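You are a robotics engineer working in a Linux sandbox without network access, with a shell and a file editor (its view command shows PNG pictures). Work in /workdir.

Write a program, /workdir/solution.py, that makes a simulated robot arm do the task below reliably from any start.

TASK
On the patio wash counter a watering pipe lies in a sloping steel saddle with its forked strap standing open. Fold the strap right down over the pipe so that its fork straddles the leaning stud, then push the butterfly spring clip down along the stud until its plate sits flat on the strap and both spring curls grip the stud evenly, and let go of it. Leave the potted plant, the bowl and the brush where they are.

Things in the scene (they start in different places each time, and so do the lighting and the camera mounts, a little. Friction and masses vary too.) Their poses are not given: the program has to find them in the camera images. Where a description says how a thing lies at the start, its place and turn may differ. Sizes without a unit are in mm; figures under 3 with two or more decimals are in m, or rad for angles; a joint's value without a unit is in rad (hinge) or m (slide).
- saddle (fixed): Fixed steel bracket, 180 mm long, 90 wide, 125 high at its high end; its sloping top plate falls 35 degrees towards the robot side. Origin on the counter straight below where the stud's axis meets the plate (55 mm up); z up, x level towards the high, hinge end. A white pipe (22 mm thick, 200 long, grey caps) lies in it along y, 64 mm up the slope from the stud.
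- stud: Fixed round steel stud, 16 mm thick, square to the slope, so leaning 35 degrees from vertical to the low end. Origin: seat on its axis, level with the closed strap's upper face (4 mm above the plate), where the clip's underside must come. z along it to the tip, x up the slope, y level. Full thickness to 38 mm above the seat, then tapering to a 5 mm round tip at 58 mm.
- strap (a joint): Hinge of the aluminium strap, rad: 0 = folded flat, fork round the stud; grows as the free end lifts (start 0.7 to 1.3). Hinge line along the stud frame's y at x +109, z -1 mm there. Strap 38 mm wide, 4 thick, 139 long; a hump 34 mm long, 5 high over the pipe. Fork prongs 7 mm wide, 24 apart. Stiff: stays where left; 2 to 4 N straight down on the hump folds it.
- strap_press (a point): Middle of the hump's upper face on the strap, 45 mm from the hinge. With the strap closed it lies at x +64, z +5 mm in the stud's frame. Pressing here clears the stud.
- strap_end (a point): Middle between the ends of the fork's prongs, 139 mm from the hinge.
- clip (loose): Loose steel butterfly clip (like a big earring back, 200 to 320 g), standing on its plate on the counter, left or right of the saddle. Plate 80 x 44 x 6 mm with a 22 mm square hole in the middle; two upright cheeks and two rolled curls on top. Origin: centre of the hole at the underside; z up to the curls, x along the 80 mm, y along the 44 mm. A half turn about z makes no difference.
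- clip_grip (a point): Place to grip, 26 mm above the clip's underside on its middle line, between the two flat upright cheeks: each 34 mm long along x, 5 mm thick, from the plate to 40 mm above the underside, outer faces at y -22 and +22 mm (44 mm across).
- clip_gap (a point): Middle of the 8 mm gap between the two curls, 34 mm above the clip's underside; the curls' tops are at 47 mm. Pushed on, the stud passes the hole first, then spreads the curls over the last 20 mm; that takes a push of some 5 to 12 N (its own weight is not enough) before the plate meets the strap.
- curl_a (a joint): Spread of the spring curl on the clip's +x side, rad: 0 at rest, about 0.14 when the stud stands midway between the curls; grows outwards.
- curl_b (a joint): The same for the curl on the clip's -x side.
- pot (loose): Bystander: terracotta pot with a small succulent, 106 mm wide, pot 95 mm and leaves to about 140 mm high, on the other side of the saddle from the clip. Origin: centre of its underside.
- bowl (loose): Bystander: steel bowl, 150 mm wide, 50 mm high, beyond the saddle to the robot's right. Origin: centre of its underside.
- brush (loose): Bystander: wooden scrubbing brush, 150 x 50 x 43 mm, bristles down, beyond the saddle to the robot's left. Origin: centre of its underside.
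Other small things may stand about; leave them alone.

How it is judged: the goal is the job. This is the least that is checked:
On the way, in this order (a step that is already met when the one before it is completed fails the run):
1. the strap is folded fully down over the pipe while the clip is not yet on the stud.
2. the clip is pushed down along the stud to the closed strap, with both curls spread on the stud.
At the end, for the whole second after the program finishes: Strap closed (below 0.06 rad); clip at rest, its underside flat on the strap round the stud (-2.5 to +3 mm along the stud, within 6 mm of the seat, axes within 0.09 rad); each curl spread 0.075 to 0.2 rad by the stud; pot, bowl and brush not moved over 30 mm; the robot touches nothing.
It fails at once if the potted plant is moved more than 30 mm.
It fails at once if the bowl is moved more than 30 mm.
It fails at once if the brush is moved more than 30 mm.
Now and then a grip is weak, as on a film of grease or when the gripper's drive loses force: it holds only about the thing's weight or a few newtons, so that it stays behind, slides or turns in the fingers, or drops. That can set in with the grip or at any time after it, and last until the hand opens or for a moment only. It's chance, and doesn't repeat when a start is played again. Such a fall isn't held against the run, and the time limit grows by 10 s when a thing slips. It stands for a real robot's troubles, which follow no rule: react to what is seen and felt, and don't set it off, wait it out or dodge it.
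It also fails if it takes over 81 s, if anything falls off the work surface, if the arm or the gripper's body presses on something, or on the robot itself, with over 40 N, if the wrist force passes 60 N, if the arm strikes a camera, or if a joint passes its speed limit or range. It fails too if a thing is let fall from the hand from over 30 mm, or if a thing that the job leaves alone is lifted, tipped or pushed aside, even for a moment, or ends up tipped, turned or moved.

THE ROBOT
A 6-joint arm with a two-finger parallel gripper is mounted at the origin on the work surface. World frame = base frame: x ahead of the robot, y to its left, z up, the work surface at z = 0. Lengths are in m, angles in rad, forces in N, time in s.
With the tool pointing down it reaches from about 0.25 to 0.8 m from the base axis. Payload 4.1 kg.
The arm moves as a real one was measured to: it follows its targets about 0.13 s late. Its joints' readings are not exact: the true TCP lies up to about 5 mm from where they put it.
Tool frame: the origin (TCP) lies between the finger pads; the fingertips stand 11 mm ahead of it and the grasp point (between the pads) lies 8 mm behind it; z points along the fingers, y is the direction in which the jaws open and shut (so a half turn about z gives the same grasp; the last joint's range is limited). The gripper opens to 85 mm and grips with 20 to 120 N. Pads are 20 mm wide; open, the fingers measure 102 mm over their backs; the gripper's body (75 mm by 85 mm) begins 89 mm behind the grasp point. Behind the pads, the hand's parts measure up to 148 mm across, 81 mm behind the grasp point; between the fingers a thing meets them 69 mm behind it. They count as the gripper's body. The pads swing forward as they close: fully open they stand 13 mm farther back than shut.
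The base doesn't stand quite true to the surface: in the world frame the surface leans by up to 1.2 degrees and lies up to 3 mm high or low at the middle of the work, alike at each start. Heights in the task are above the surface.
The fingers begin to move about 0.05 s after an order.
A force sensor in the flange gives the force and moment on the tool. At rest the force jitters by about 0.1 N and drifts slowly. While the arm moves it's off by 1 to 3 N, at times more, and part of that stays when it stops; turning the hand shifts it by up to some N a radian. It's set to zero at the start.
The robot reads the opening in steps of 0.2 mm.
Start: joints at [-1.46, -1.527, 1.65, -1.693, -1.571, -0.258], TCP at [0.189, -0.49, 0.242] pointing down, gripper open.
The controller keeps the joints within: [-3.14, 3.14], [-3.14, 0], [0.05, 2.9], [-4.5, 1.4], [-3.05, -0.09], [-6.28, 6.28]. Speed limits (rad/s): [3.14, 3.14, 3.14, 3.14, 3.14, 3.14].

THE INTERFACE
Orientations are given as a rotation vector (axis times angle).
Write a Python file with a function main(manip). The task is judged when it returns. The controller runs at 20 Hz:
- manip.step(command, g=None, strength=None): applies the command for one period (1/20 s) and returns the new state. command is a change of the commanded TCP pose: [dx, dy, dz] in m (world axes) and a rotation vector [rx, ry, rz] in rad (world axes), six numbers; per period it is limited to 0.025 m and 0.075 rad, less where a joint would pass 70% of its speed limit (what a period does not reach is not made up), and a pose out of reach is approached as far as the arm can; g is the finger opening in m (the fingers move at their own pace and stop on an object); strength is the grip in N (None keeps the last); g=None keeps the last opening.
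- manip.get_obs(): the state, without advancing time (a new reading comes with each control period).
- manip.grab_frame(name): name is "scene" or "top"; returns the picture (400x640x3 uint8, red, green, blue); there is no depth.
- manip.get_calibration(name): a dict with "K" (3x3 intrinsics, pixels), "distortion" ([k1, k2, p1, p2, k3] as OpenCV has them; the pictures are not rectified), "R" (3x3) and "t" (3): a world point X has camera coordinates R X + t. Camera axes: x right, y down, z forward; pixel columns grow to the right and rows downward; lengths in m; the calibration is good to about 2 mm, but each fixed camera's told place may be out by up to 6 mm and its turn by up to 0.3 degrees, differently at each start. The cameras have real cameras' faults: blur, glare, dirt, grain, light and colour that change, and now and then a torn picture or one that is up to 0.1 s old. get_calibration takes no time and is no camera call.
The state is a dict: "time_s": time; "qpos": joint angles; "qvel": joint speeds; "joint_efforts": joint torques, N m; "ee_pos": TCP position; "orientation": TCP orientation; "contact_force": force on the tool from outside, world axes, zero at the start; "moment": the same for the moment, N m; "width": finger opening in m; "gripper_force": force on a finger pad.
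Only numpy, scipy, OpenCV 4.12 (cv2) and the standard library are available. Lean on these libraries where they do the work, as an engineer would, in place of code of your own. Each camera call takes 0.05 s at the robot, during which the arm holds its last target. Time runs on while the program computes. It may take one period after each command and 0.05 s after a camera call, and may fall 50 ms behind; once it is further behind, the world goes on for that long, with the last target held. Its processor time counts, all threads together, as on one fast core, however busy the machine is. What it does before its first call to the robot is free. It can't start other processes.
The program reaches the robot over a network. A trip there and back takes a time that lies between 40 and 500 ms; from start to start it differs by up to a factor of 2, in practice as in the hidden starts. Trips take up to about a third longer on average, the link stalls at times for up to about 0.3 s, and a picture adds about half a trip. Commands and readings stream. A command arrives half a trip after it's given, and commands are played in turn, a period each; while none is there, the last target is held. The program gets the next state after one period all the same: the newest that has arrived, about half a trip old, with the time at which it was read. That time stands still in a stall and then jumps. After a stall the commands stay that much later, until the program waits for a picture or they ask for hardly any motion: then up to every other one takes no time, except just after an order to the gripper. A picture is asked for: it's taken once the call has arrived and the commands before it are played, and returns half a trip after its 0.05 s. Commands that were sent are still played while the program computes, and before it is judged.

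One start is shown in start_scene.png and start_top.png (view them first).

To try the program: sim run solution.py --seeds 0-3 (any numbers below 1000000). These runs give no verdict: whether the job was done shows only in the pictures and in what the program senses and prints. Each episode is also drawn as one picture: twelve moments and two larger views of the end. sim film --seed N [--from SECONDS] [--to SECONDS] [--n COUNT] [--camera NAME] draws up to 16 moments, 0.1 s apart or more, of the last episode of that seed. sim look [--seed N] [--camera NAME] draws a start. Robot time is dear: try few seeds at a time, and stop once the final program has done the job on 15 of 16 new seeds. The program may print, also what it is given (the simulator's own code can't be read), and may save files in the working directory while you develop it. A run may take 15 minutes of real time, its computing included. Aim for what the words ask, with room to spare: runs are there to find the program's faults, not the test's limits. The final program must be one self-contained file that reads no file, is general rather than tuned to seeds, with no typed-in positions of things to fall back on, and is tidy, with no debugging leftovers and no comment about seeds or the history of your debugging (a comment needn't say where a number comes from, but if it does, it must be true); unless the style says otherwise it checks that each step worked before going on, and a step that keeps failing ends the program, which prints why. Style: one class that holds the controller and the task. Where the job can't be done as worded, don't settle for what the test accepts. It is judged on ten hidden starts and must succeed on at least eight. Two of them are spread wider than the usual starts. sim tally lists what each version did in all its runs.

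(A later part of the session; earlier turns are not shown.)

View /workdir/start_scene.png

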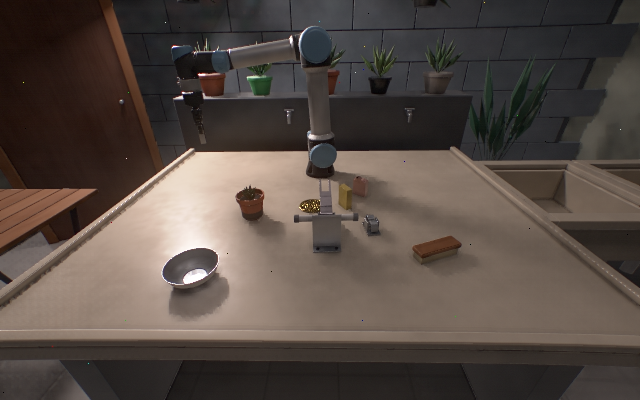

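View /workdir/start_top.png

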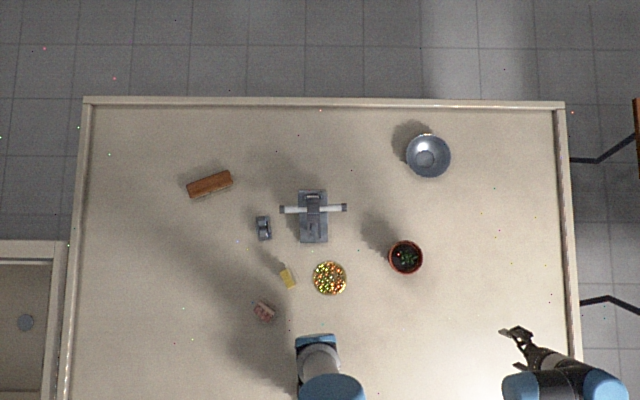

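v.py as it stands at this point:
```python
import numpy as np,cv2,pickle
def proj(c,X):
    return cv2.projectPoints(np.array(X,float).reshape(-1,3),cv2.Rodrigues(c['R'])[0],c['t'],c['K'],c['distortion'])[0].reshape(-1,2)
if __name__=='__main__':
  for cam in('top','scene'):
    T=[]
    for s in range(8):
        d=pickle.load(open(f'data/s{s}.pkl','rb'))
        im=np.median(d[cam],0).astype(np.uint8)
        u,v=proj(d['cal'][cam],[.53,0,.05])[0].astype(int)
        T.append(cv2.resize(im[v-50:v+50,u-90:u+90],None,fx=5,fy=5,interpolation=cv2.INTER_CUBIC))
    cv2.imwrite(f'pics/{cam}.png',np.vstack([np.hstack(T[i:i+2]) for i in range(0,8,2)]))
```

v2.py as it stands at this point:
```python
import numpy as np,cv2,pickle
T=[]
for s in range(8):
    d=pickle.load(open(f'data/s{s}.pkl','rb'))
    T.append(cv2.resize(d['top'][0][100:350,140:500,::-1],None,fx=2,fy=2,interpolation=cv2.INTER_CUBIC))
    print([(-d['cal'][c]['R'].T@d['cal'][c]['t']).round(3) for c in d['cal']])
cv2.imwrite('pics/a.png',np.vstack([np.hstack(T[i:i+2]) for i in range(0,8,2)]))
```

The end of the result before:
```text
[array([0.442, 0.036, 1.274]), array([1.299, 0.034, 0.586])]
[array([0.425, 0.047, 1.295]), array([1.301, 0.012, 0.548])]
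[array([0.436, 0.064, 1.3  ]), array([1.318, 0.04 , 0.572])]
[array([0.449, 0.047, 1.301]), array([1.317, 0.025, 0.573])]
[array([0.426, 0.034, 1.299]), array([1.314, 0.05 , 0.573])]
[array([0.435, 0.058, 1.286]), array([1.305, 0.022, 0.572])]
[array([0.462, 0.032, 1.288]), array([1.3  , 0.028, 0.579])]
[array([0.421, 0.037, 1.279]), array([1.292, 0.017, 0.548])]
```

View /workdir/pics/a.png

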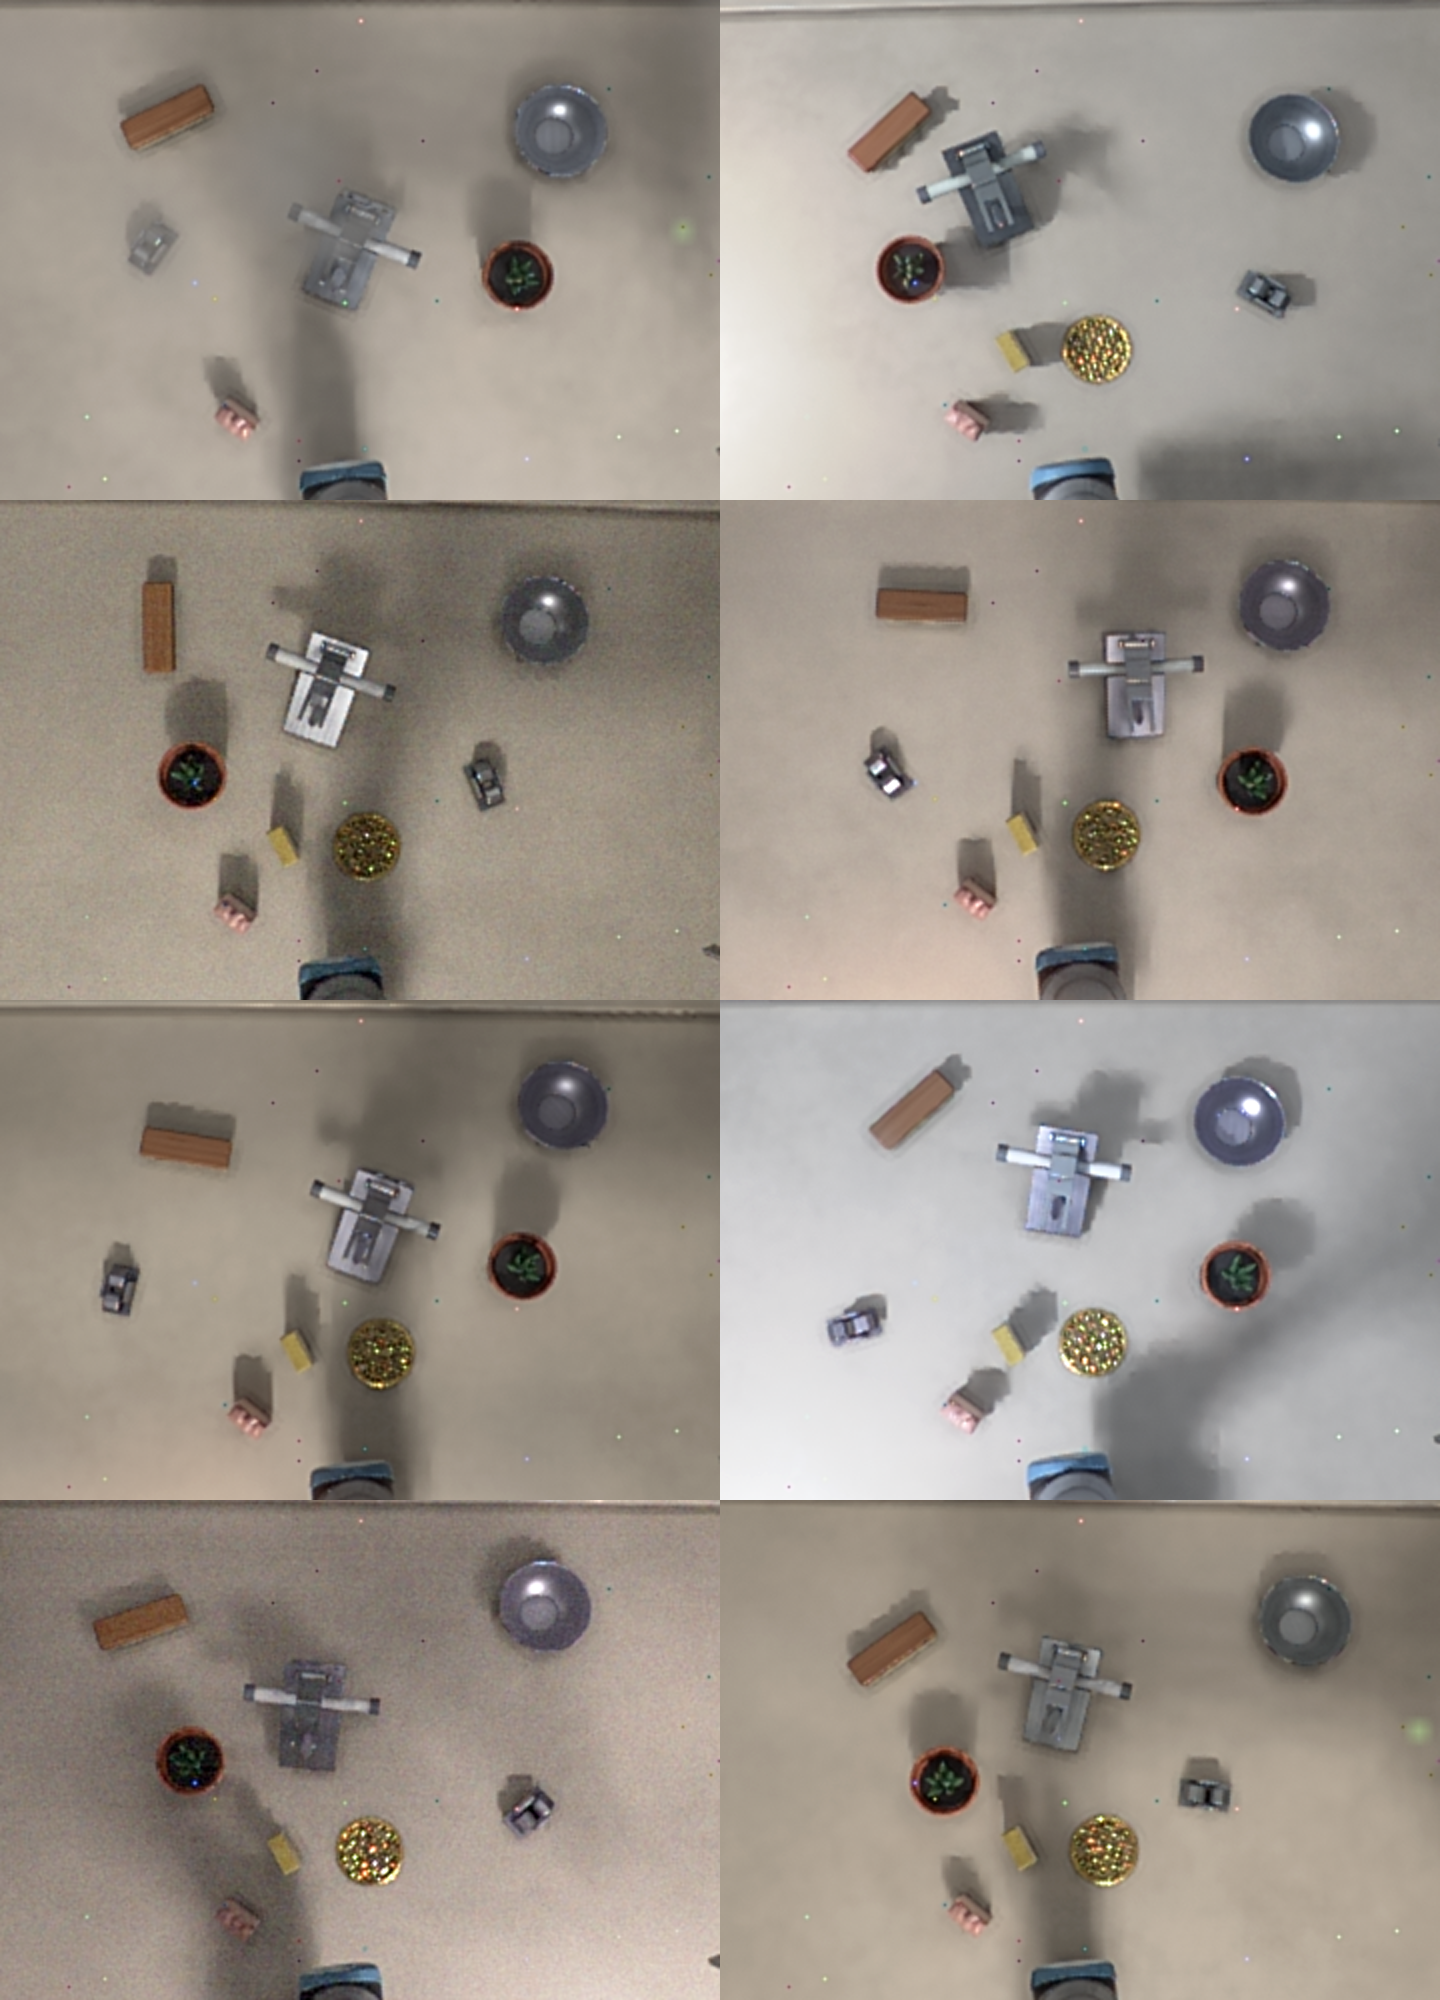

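```bash
cd /workdir; cat > v2.py <<'E'
import numpy as np,cv2,pickle
from v import proj
px=[(152,246),(1265-720,292),(485,783-500),(888-720,773-500),(120,288),(853-720,326),(528,312),(1204-720,296)]
T=[]
for s in range(8):
    d=pickle.load(open(f'data/s{s}.pkl','rb'))
    c=d['cal']['top'];u=np.array(px[s])/2+[140,100]
    r=c['R'].T@np.append(cv2.undistortPoints(u.reshape(1,1,2),c['K'],c['distortion']).ravel(),1);o=-c['R'].T@c['t']
    X=o+r*(.02-o[2])/r[2];print(X)
    for cam in('top','scene'):
        im=np.mean(d[cam],0)[...,::-1]
        u,v=proj(d['cal'][cam],X)[0].astype(int)
        k=im[v-20:v+20,u-20:u+20];k=(k-k.min())/(np.ptp(k))*255
        T.append(cv2.resize(k,None,fx=9,fy=9,interpolation=cv2.INTER_CUBIC).clip(0,255).astype(np.uint8))
cv2.imwrite('pics/a.jpg',np.vstack([np.hstack(T[i:i+4]) for i in range(0,16,4)]))
E
python3 v2.py
```

View /workdir/pics/a.jpg

```text
[0.51638415 0.32142563 0.02      ]
[ 0.42906718 -0.29239002  0.02      ]
[ 0.459694   -0.21815008  0.02      ]
[0.4396305 0.3254435 0.02     ]
[0.44192072 0.39834451 0.02      ]
[0.37926346 0.35503148 0.02      ]
[ 0.41208533 -0.28518638  0.02      ]
[ 0.43684788 -0.18608799  0.02      ]
```

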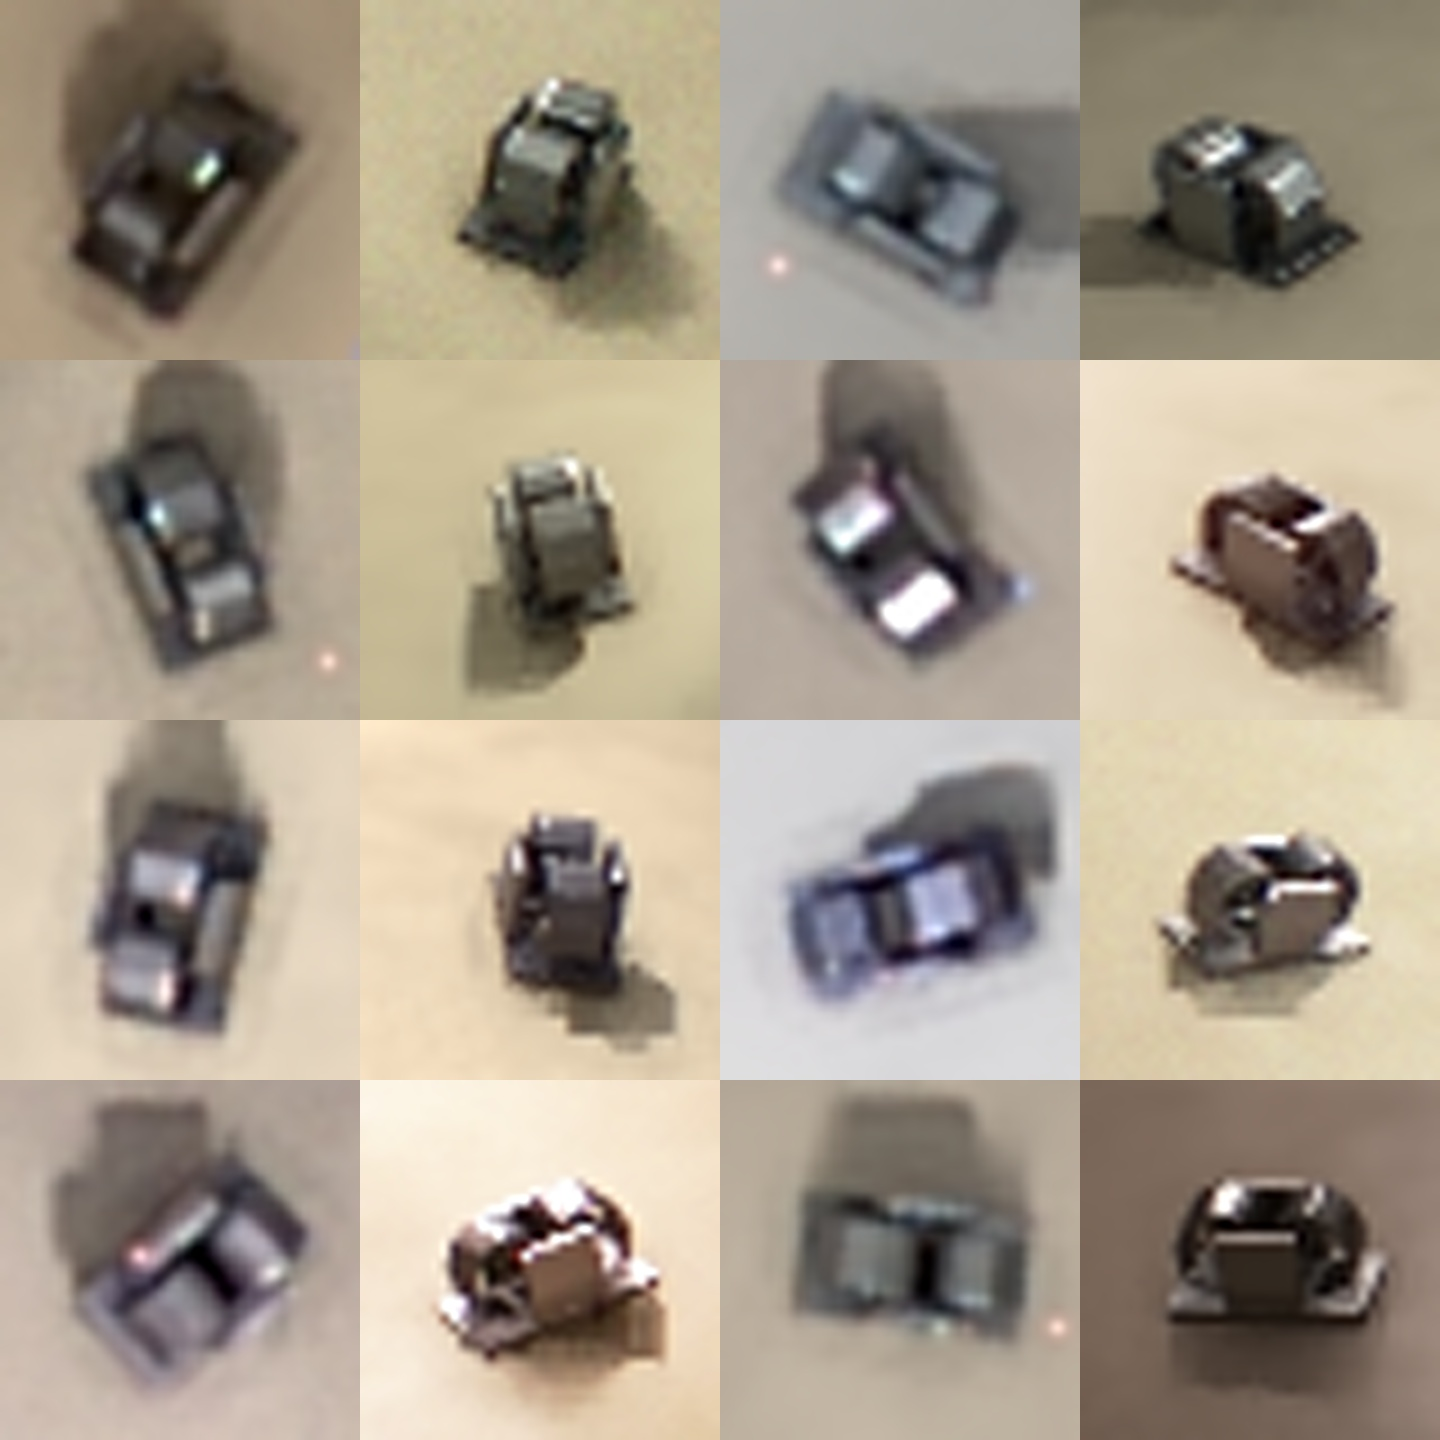

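```bash
cd /workdir; cat > vis.py <<'E'
from types import SimpleNamespace
import cv2, numpy as np
from numpy.lib.stride_tricks import sliding_window_view
from scipy.optimize import minimize
from scipy.spatial import ConvexHull
from scipy.spatial.transform import Rotation
MM=1e-3
SLOPE=np.radians(35)
CAMERAS=("top","scene")

def pose(x=0.0, y=0.0, z=0.0, roll=0.0, pitch=0.0, yaw=0.0):
    T = np.eye(4)
    T[:3, :3] = Rotation.from_euler("xyz", [roll, pitch, yaw]).as_matrix()
    T[:3, 3] = x, y, z
    return T
def apply(T, points):
    return points @ T[:3, :3].T + T[:3, 3]
STUD_IN_SADDLE = pose(z=55*MM, pitch=-SLOPE) @ pose(z=4*MM)

def prism(profile, y0, y1, frame=np.eye(4)):
    """Convex x-z profile (mm) drawn out along y; the corners of its two ends, in m."""
    return np.array([apply(frame, np.array([(x, y, z) for x, z in profile]) * MM) for y in (y0, y1)])
def rectangle(x0, x1, z0, z1):
    return [(x0, z0), (x1, z0), (x1, z1), (x0, z1)]
def circle(x, z, r):
    return [(x + r*np.cos(a), z + r*np.sin(a)) for a in np.arange(12)*np.pi/6]

def edge_model(prisms, spacing):
    """Sample points on edges."""
    rows, hulls = [], []
    for near, far in prisms:
        planes = np.unique(ConvexHull(np.vstack([near, far])).equations.round(7), axis=0)
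        hulls.append(planes)
        for a, b in [*zip(near, far), *zip(near, np.roll(near, 1, 0)), *zip(far, np.roll(far, 1, 0))]:
            length = np.linalg.norm(b - a)
            faces = planes[np.argsort(abs(planes @ [*(a + b) / 2, 1]))[:2], :3]
            n = max(1, round(length / spacing))
            rows += [(a + (b - a) * (i + 0.5) / n, (b - a) / length, *faces) for i in range(n)]
    points, tangents, left, right = np.array(rows).transpose(1, 0, 2)
    return SimpleNamespace(points=points, tangents=tangents, left=left, right=right,
        sharp=(left * right).sum(1) < 0.6, planes=np.vstack(hulls),
        starts=np.cumsum([0] + [len(h) for h in hulls[:-1]]))

def saddle_model(lo=-62,hi=100,foot=120,pz=-10,cap=86,cr=13,end=100,wall=100):
    t=np.tan(SLOPE)
    P=[prism([(lo,0),(wall,0),(hi,55+hi*t),(lo,55+lo*t)],-45,45),
       prism(rectangle(wall,foot,0,4),-45,45),
       prism(circle(64,pz,11),-cap,cap,STUD_IN_SADDLE),
       prism(circle(64,pz,cr),cap,end,STUD_IN_SADDLE),prism(circle(64,pz,cr),-end,-cap,STUD_IN_SADDLE)]
    return edge_model(P,5*MM)
def clip_model(w=12,o=35,oz=24,tx=18,b=30):
    P=[prism(rectangle(-40,40,0,6),-22,22)]
    for s in(-1,1):
        P.append(prism(rectangle(-17,17,6,40),17*s,22*s))
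        P.append(prism([(s*x,z) for x,z in [(b,6),(o,oz),(o-2,35),(tx+9,43.5),(tx,47),(9,44),(4,34),(8,22)]],-w,w))
    return edge_model(P,3.5*MM)

def project(cal, X):
    c = X @ cal["R"].T + cal["t"]
    return cv2.projectPoints(c.reshape(-1,3), np.zeros(3), np.zeros(3), cal["K"], cal["distortion"])[0].reshape(-1,2)

def visible(m, T, cal):
    eye = apply(np.linalg.inv(T), -cal["R"].T @ cal["t"])
    rays = eye - m.points
    a, b = (rays*m.left).sum(1) > 0, (rays*m.right).sum(1) > 0
    idx = np.flatnonzero((a ^ b) | (a & b & m.sharp))
    depth = m.points[idx] @ m.planes[:, :3].T + m.planes[:, 3] + 0.1*MM
    rate = rays[idx] @ m.planes[:, :3].T + 1e-12
    cross = -depth / rate
    enter = np.maximum.reduceat(np.where(rate < 0, cross, 0), m.starts, axis=1)
    leave = np.minimum.reduceat(np.where(rate > 0, cross, 1), m.starts, axis=1)
    idx = idx[~(enter < leave).any(1)]
    return m.points[idx], m.tangents[idx]

def outline(edges, T, cal):
    p, t = edges
    a, b = np.split(project(cal, apply(T, np.vstack([p, p + t*MM]))), 2)
    d = (b-a) @ [1, 1j]
    w = -d**2/ (abs(d)+1e-9)
    return a, np.conj(w)/abs(w).sum()

def edge_map(img, chroma=2.5):
    img = img.astype(np.float32)
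    r,g,b = cv2.split(np.log(img+12))
    field=0; energy=0
    for ch in ((r+g+b)/3, chroma*cv2.GaussianBlur(r-b,(0,0),0.7)):
        grad = cv2.Scharr(ch,-1,1,0,scale=1/32)+1j*cv2.Scharr(ch,-1,0,1,scale=1/32)
        field = field+grad**2; energy=energy+abs(grad)**2
    mag=np.sqrt(energy)+1e-6
    return (field/mag/(mag+cv2.GaussianBlur(mag,(0,0),5)+1.5*np.median(mag))).astype(np.complex64)

def match(field, px, w):
    f=field.view(np.float32).reshape(*field.shape,2)
    v=cv2.remap(f,px[None].astype(np.float32),None,cv2.INTER_CUBIC)[0]
    return float(v[:,0]@w.real-v[:,1]@w.imag)

def best_shift(field, px, w, reach):
    win = sliding_window_view(field,(2*reach+1,)*2)
    u,v=(np.rint(px).astype(int)-reach).T
    ok=(u>=0)&(v>=0)&(u<win.shape[1])&(v<win.shape[0])
    s=np.einsum('n,nij->ij',w[ok].astype(np.complex64),win[v[ok],u[ok]]).real
    _,best,_,at=cv2.minMaxLoc(np.ascontiguousarray(s))
    return best,np.array(at,float)-reach

def ray(cal,px):
    d=cal["R"].T@np.append(cv2.undistortPoints(np.reshape(px,(1,1,2)).astype(float),cal["K"],cal["distortion"]).ravel(),1)
    return -cal["R"].T@cal["t"], d/np.linalg.norm(d)
def on_plane(cal,px,z):
    o,d=ray(cal,px);return o+d*(z-o[2])/d[2]

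def search(m,F,cals,xs,ys,yaws,keep=8):
    cal=cals['top'];out=[]
    for x in xs:
      for y in ys:
        c=project(cal,np.array([x,y,0]))[0]
        for yaw in yaws:
            T=pose(x,y,yaw=yaw)
            s,sh=best_shift(F['top'],*outline(visible(m,T,cal),T,cal),21)
            out.append((s,*on_plane(cal,c+sh,0)[:2],yaw))
    out.sort(reverse=True);res=[]
    for o in out:
        if all(np.hypot(o[1]-r[1],o[2]-r[2])>.02 or abs(np.sin(o[3]-r[3]))>.4 for r in res): res.append(o)
        if len(res)==keep:break
    return [pose(r[1],r[2],yaw=r[3]) for r in res]

def refine(m,F,cals,T,reach=5):
    E={c:visible(m,T,cals[c]) for c in CAMERAS}
    sh=[best_shift(F[c],*outline(E[c],T,cals[c]),reach)[1] for c in CAMERAS]
    def scores(p):
        U=T@pose(yaw=p[4]*.05)
        r=[]
        for c,s in zip(CAMERAS,(p[:2],p[2:4])):
            px,w=outline(E[c],U,cals[c]);r.append(match(F[c],px+s,w))
        return r
    p0=np.r_[sh[0],sh[1],0]
    r=minimize(lambda p:-sum(scores(p)),p0,method='Nelder-Mead',options=dict(initial_simplex=p0+np.vstack([np.zeros(5),np.eye(5)*.8]),xatol=.04,fatol=1e-3))
    return -r.fun/2,T@pose(yaw=r.x[4]*.05),dict(zip(CAMERAS,(r.x[:2],r.x[2:4]))),scores(r.x)
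E
cat > t1.py <<'E'
from vis import *
import pickle,time
S,C=saddle_model(),clip_model();tiles=[];R={}
def draw(im,px,r=45,k=4):
    u,v=px.mean(0).astype(int)
    c=cv2.resize(np.ascontiguousarray(im[v-r:v+r,u-r:u+r,::-1]).astype(np.uint8),None,fx=k,fy=k,interpolation=cv2.INTER_CUBIC)
    for p in (px-[u-r,v-r]+.5)*k-.5: cv2.circle(c,tuple(np.rint(p).astype(int)),1,(0,0,255),-1)
    return c
for s in range(8):
    d=pickle.load(open(f'data/s{s}.pkl','rb'));cals=d['cal']
    I={c:np.median(d[c][:3],0) for c in CAMERAS};F={c:edge_map(I[c]) for c in CAMERAS}
    for nm,m,a in(('S',S,(np.arange(.42,.8,.13),np.arange(-.26,.3,.13),np.arange(-.8,.81,.08))),('C',C,(np.arange(.3,.75,.13),np.arange(-.52,.55,.13),np.arange(18)*np.pi/18))):
        t=time.process_time();c=search(m,F,cals,*a,keep=3 if nm=='S' else 8);t1=time.process_time()
        r=sorted([refine(m,F,cals,T) for T in c],key=lambda r:-r[0])
        sc,T,sh,ss=r[0];R[s,nm]=T
        print(s,nm,np.round(ss,2),T[:2,3].round(3),round(np.arctan2(T[1,0],T[0,0]),3),[v.round(1) for v in sh.values()],[(round(x[0],2),*x[1][:2,3].round(2).tolist()) for x in r[:4]],round(t1-t,2),round(time.process_time()-t1,2))
        for c in CAMERAS: tiles.append(draw(I[c],outline(visible(m,T,cals[c]),T,cals[c])[0]+sh[c],*((45,4) if nm=='S' else (20,9))))
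pickle.dump(R,open('R.pkl','wb'))
cv2.imwrite('pics/a.jpg',np.vstack([np.hstack(tiles[i:i+4]) for i in range(0,16,4)]))
E
OMP_NUM_THREADS=1 python3 t1.py
```

View /workdir/pics/a.jpg

```text
0 S [0.31 0.3 ] [0.481 0.025] -0.385 [array([0.6, 2.3]), array([-1.3, -4.3])] [(np.float64(0.31), 0.48, 0.03), (np.float64(0.11), 0.48, -0.27), (np.float64(0.1), 0.69, -0.3)] 0.47 0.11
0 C [0.33 0.22] [0.514 0.324] 2.554 [array([-0.1, -0.6]), array([-0.4, -1.6])] [(np.float64(0.27), 0.51, 0.32), (np.float64(0.22), 0.74, 0.27), (np.float64(0.2), 0.65, -0.35), (np.float64(0.19), 0.71, 0.33)] 1.11 0.24
1 S [0.4  0.39] [0.577 0.143] 0.352 [array([0.7, 0.4]), array([-4.3,  2.1])] [(np.float64(0.39), 0.58, 0.14), (np.float64(0.18), 0.51, 0.17), (np.float64(0.12), 0.49, 0.28)] 0.49 0.09
1 C [0.35 0.34] [ 0.426 -0.293] 1.01 [array([-0.1, -0.1]), array([-3.3,  1.4])] [(np.float64(0.35), 0.43, -0.29), (np.float64(0.29), 0.73, 0.29), (np.float64(0.27), 0.68, 0.34), (np.float64(0.25), 0.34, 0.12)] 1.06 0.26
2 S [0.38 0.4 ] [0.576 0.06 ] -0.319 [array([1. , 0.4]), array([-0.6, -0.8])] [(np.float64(0.39), 0.58, 0.06), (np.float64(0.12), 0.49, 0.25), (np.float64(0.1), 0.48, 0.17)] 0.48 0.07
2 C [0.32 0.29] [ 0.459 -0.217] 0.401 [array([ 0.1, -0.1]), array([ 0.9, -0.8])] [(np.float64(0.31), 0.46, -0.22), (np.float64(0.27), 0.68, 0.32), (np.float64(0.26), 0.57, 0.09), (np.float64(0.22), 0.56, 0.03)] 1.1 0.29
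3 S [0.38 0.44] [ 0.562 -0.067] 0.074 [array([1.3, 0.5]), array([ 0.2, -0.1])] [(np.float64(0.41), 0.56, -0.07), (np.float64(0.12), 0.54, -0.27), (np.float64(0.12), 0.73, -0.28)] 0.49 0.08
3 C [0.32 0.28] [0.441 0.331] 0.69 [array([0.1, 0.2]), array([0.7, 0.8])] [(np.float64(0.3), 0.44, 0.33), (np.float64(0.28), 0.72, 0.25), (np.float64(0.25), 0.55, -0.05), (np.float64(0.25), 0.72, 0.32)] 1.27 0.25
4 S [0.37 0.32] [0.51  0.006] -0.338 [array([-0.5, -1.5]), array([0.3, 0.7])] [(np.float64(0.35), 0.51, 0.01), (np.float64(0.12), 0.5, -0.25), (np.float64(0.1), 0.6, -0.26)] 0.5 0.08
4 C [0.37 0.34] [0.44  0.404] 2.951 [array([ 0.6, -0.2]), array([-0.3, -0.1])] [(np.float64(0.35), 0.44, 0.4), (np.float64(0.3), 0.67, 0.27), (np.float64(0.26), 0.34, 0.11), (np.float64(0.25), 0.68, 0.34)] 1.22 0.25
5 S [0.43 0.29] [0.574 0.029] -0.172 [array([-0.1,  0.3]), array([-0.7,  0.4])] [(np.float64(0.36), 0.57, 0.03), (np.float64(0.15), 0.58, 0.01), (np.float64(0.12), 0.47, -0.26)] 0.51 0.08
5 C [0.36 0.23] [0.378 0.357] 1.836 [array([-0.1, -0. ]), array([-0.5,  0.4])] [(np.float64(0.29), 0.38, 0.36), (np.float64(0.24), 0.34, 0.11), (np.float64(0.22), 0.75, 0.24), (np.float64(0.21), 0.71, 0.29)] 1.2 0.23
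6 S [0.3  0.32] [0.528 0.064] -0.096 [array([-1.7,  0.2]), array([2.3, 0.8])] [(np.float64(0.31), 0.53, 0.06), (np.float64(0.09), 0.49, 0.26), (np.float64(0.09), 0.5, 0.27)] 0.53 0.08
6 C [0.3  0.22] [ 0.411 -0.289] 2.306 [array([ 0. , -0.2]), array([ 0.4, -0.5])] [(np.float64(0.26), 0.41, -0.29), (np.float64(0.24), 0.73, 0.32), (np.float64(0.2), 0.34, 0.1), (np.float64(0.19), 0.7, 0.38)] 1.21 0.23
7 S [0.42 0.39] [0.558 0.059] -0.213 [array([ 1.5, -0.1]), array([-0.6, -0.1])] [(np.float64(0.4), 0.56, 0.06), (np.float64(0.13), 0.47, 0.22), (np.float64(0.12), 0.48, -0.19)] 0.52 0.08
7 C [0.38 0.31] [ 0.438 -0.188] 1.468 [array([-0. , -0.6]), array([ 1.4, -1.4])] [(np.float64(0.34), 0.44, -0.19), (np.float64(0.25), 0.69, 0.3), (np.float64(0.23), 0.25, -0.03), (np.float64(0.23), 0.64, 0.35)] 1.25 0.27
```

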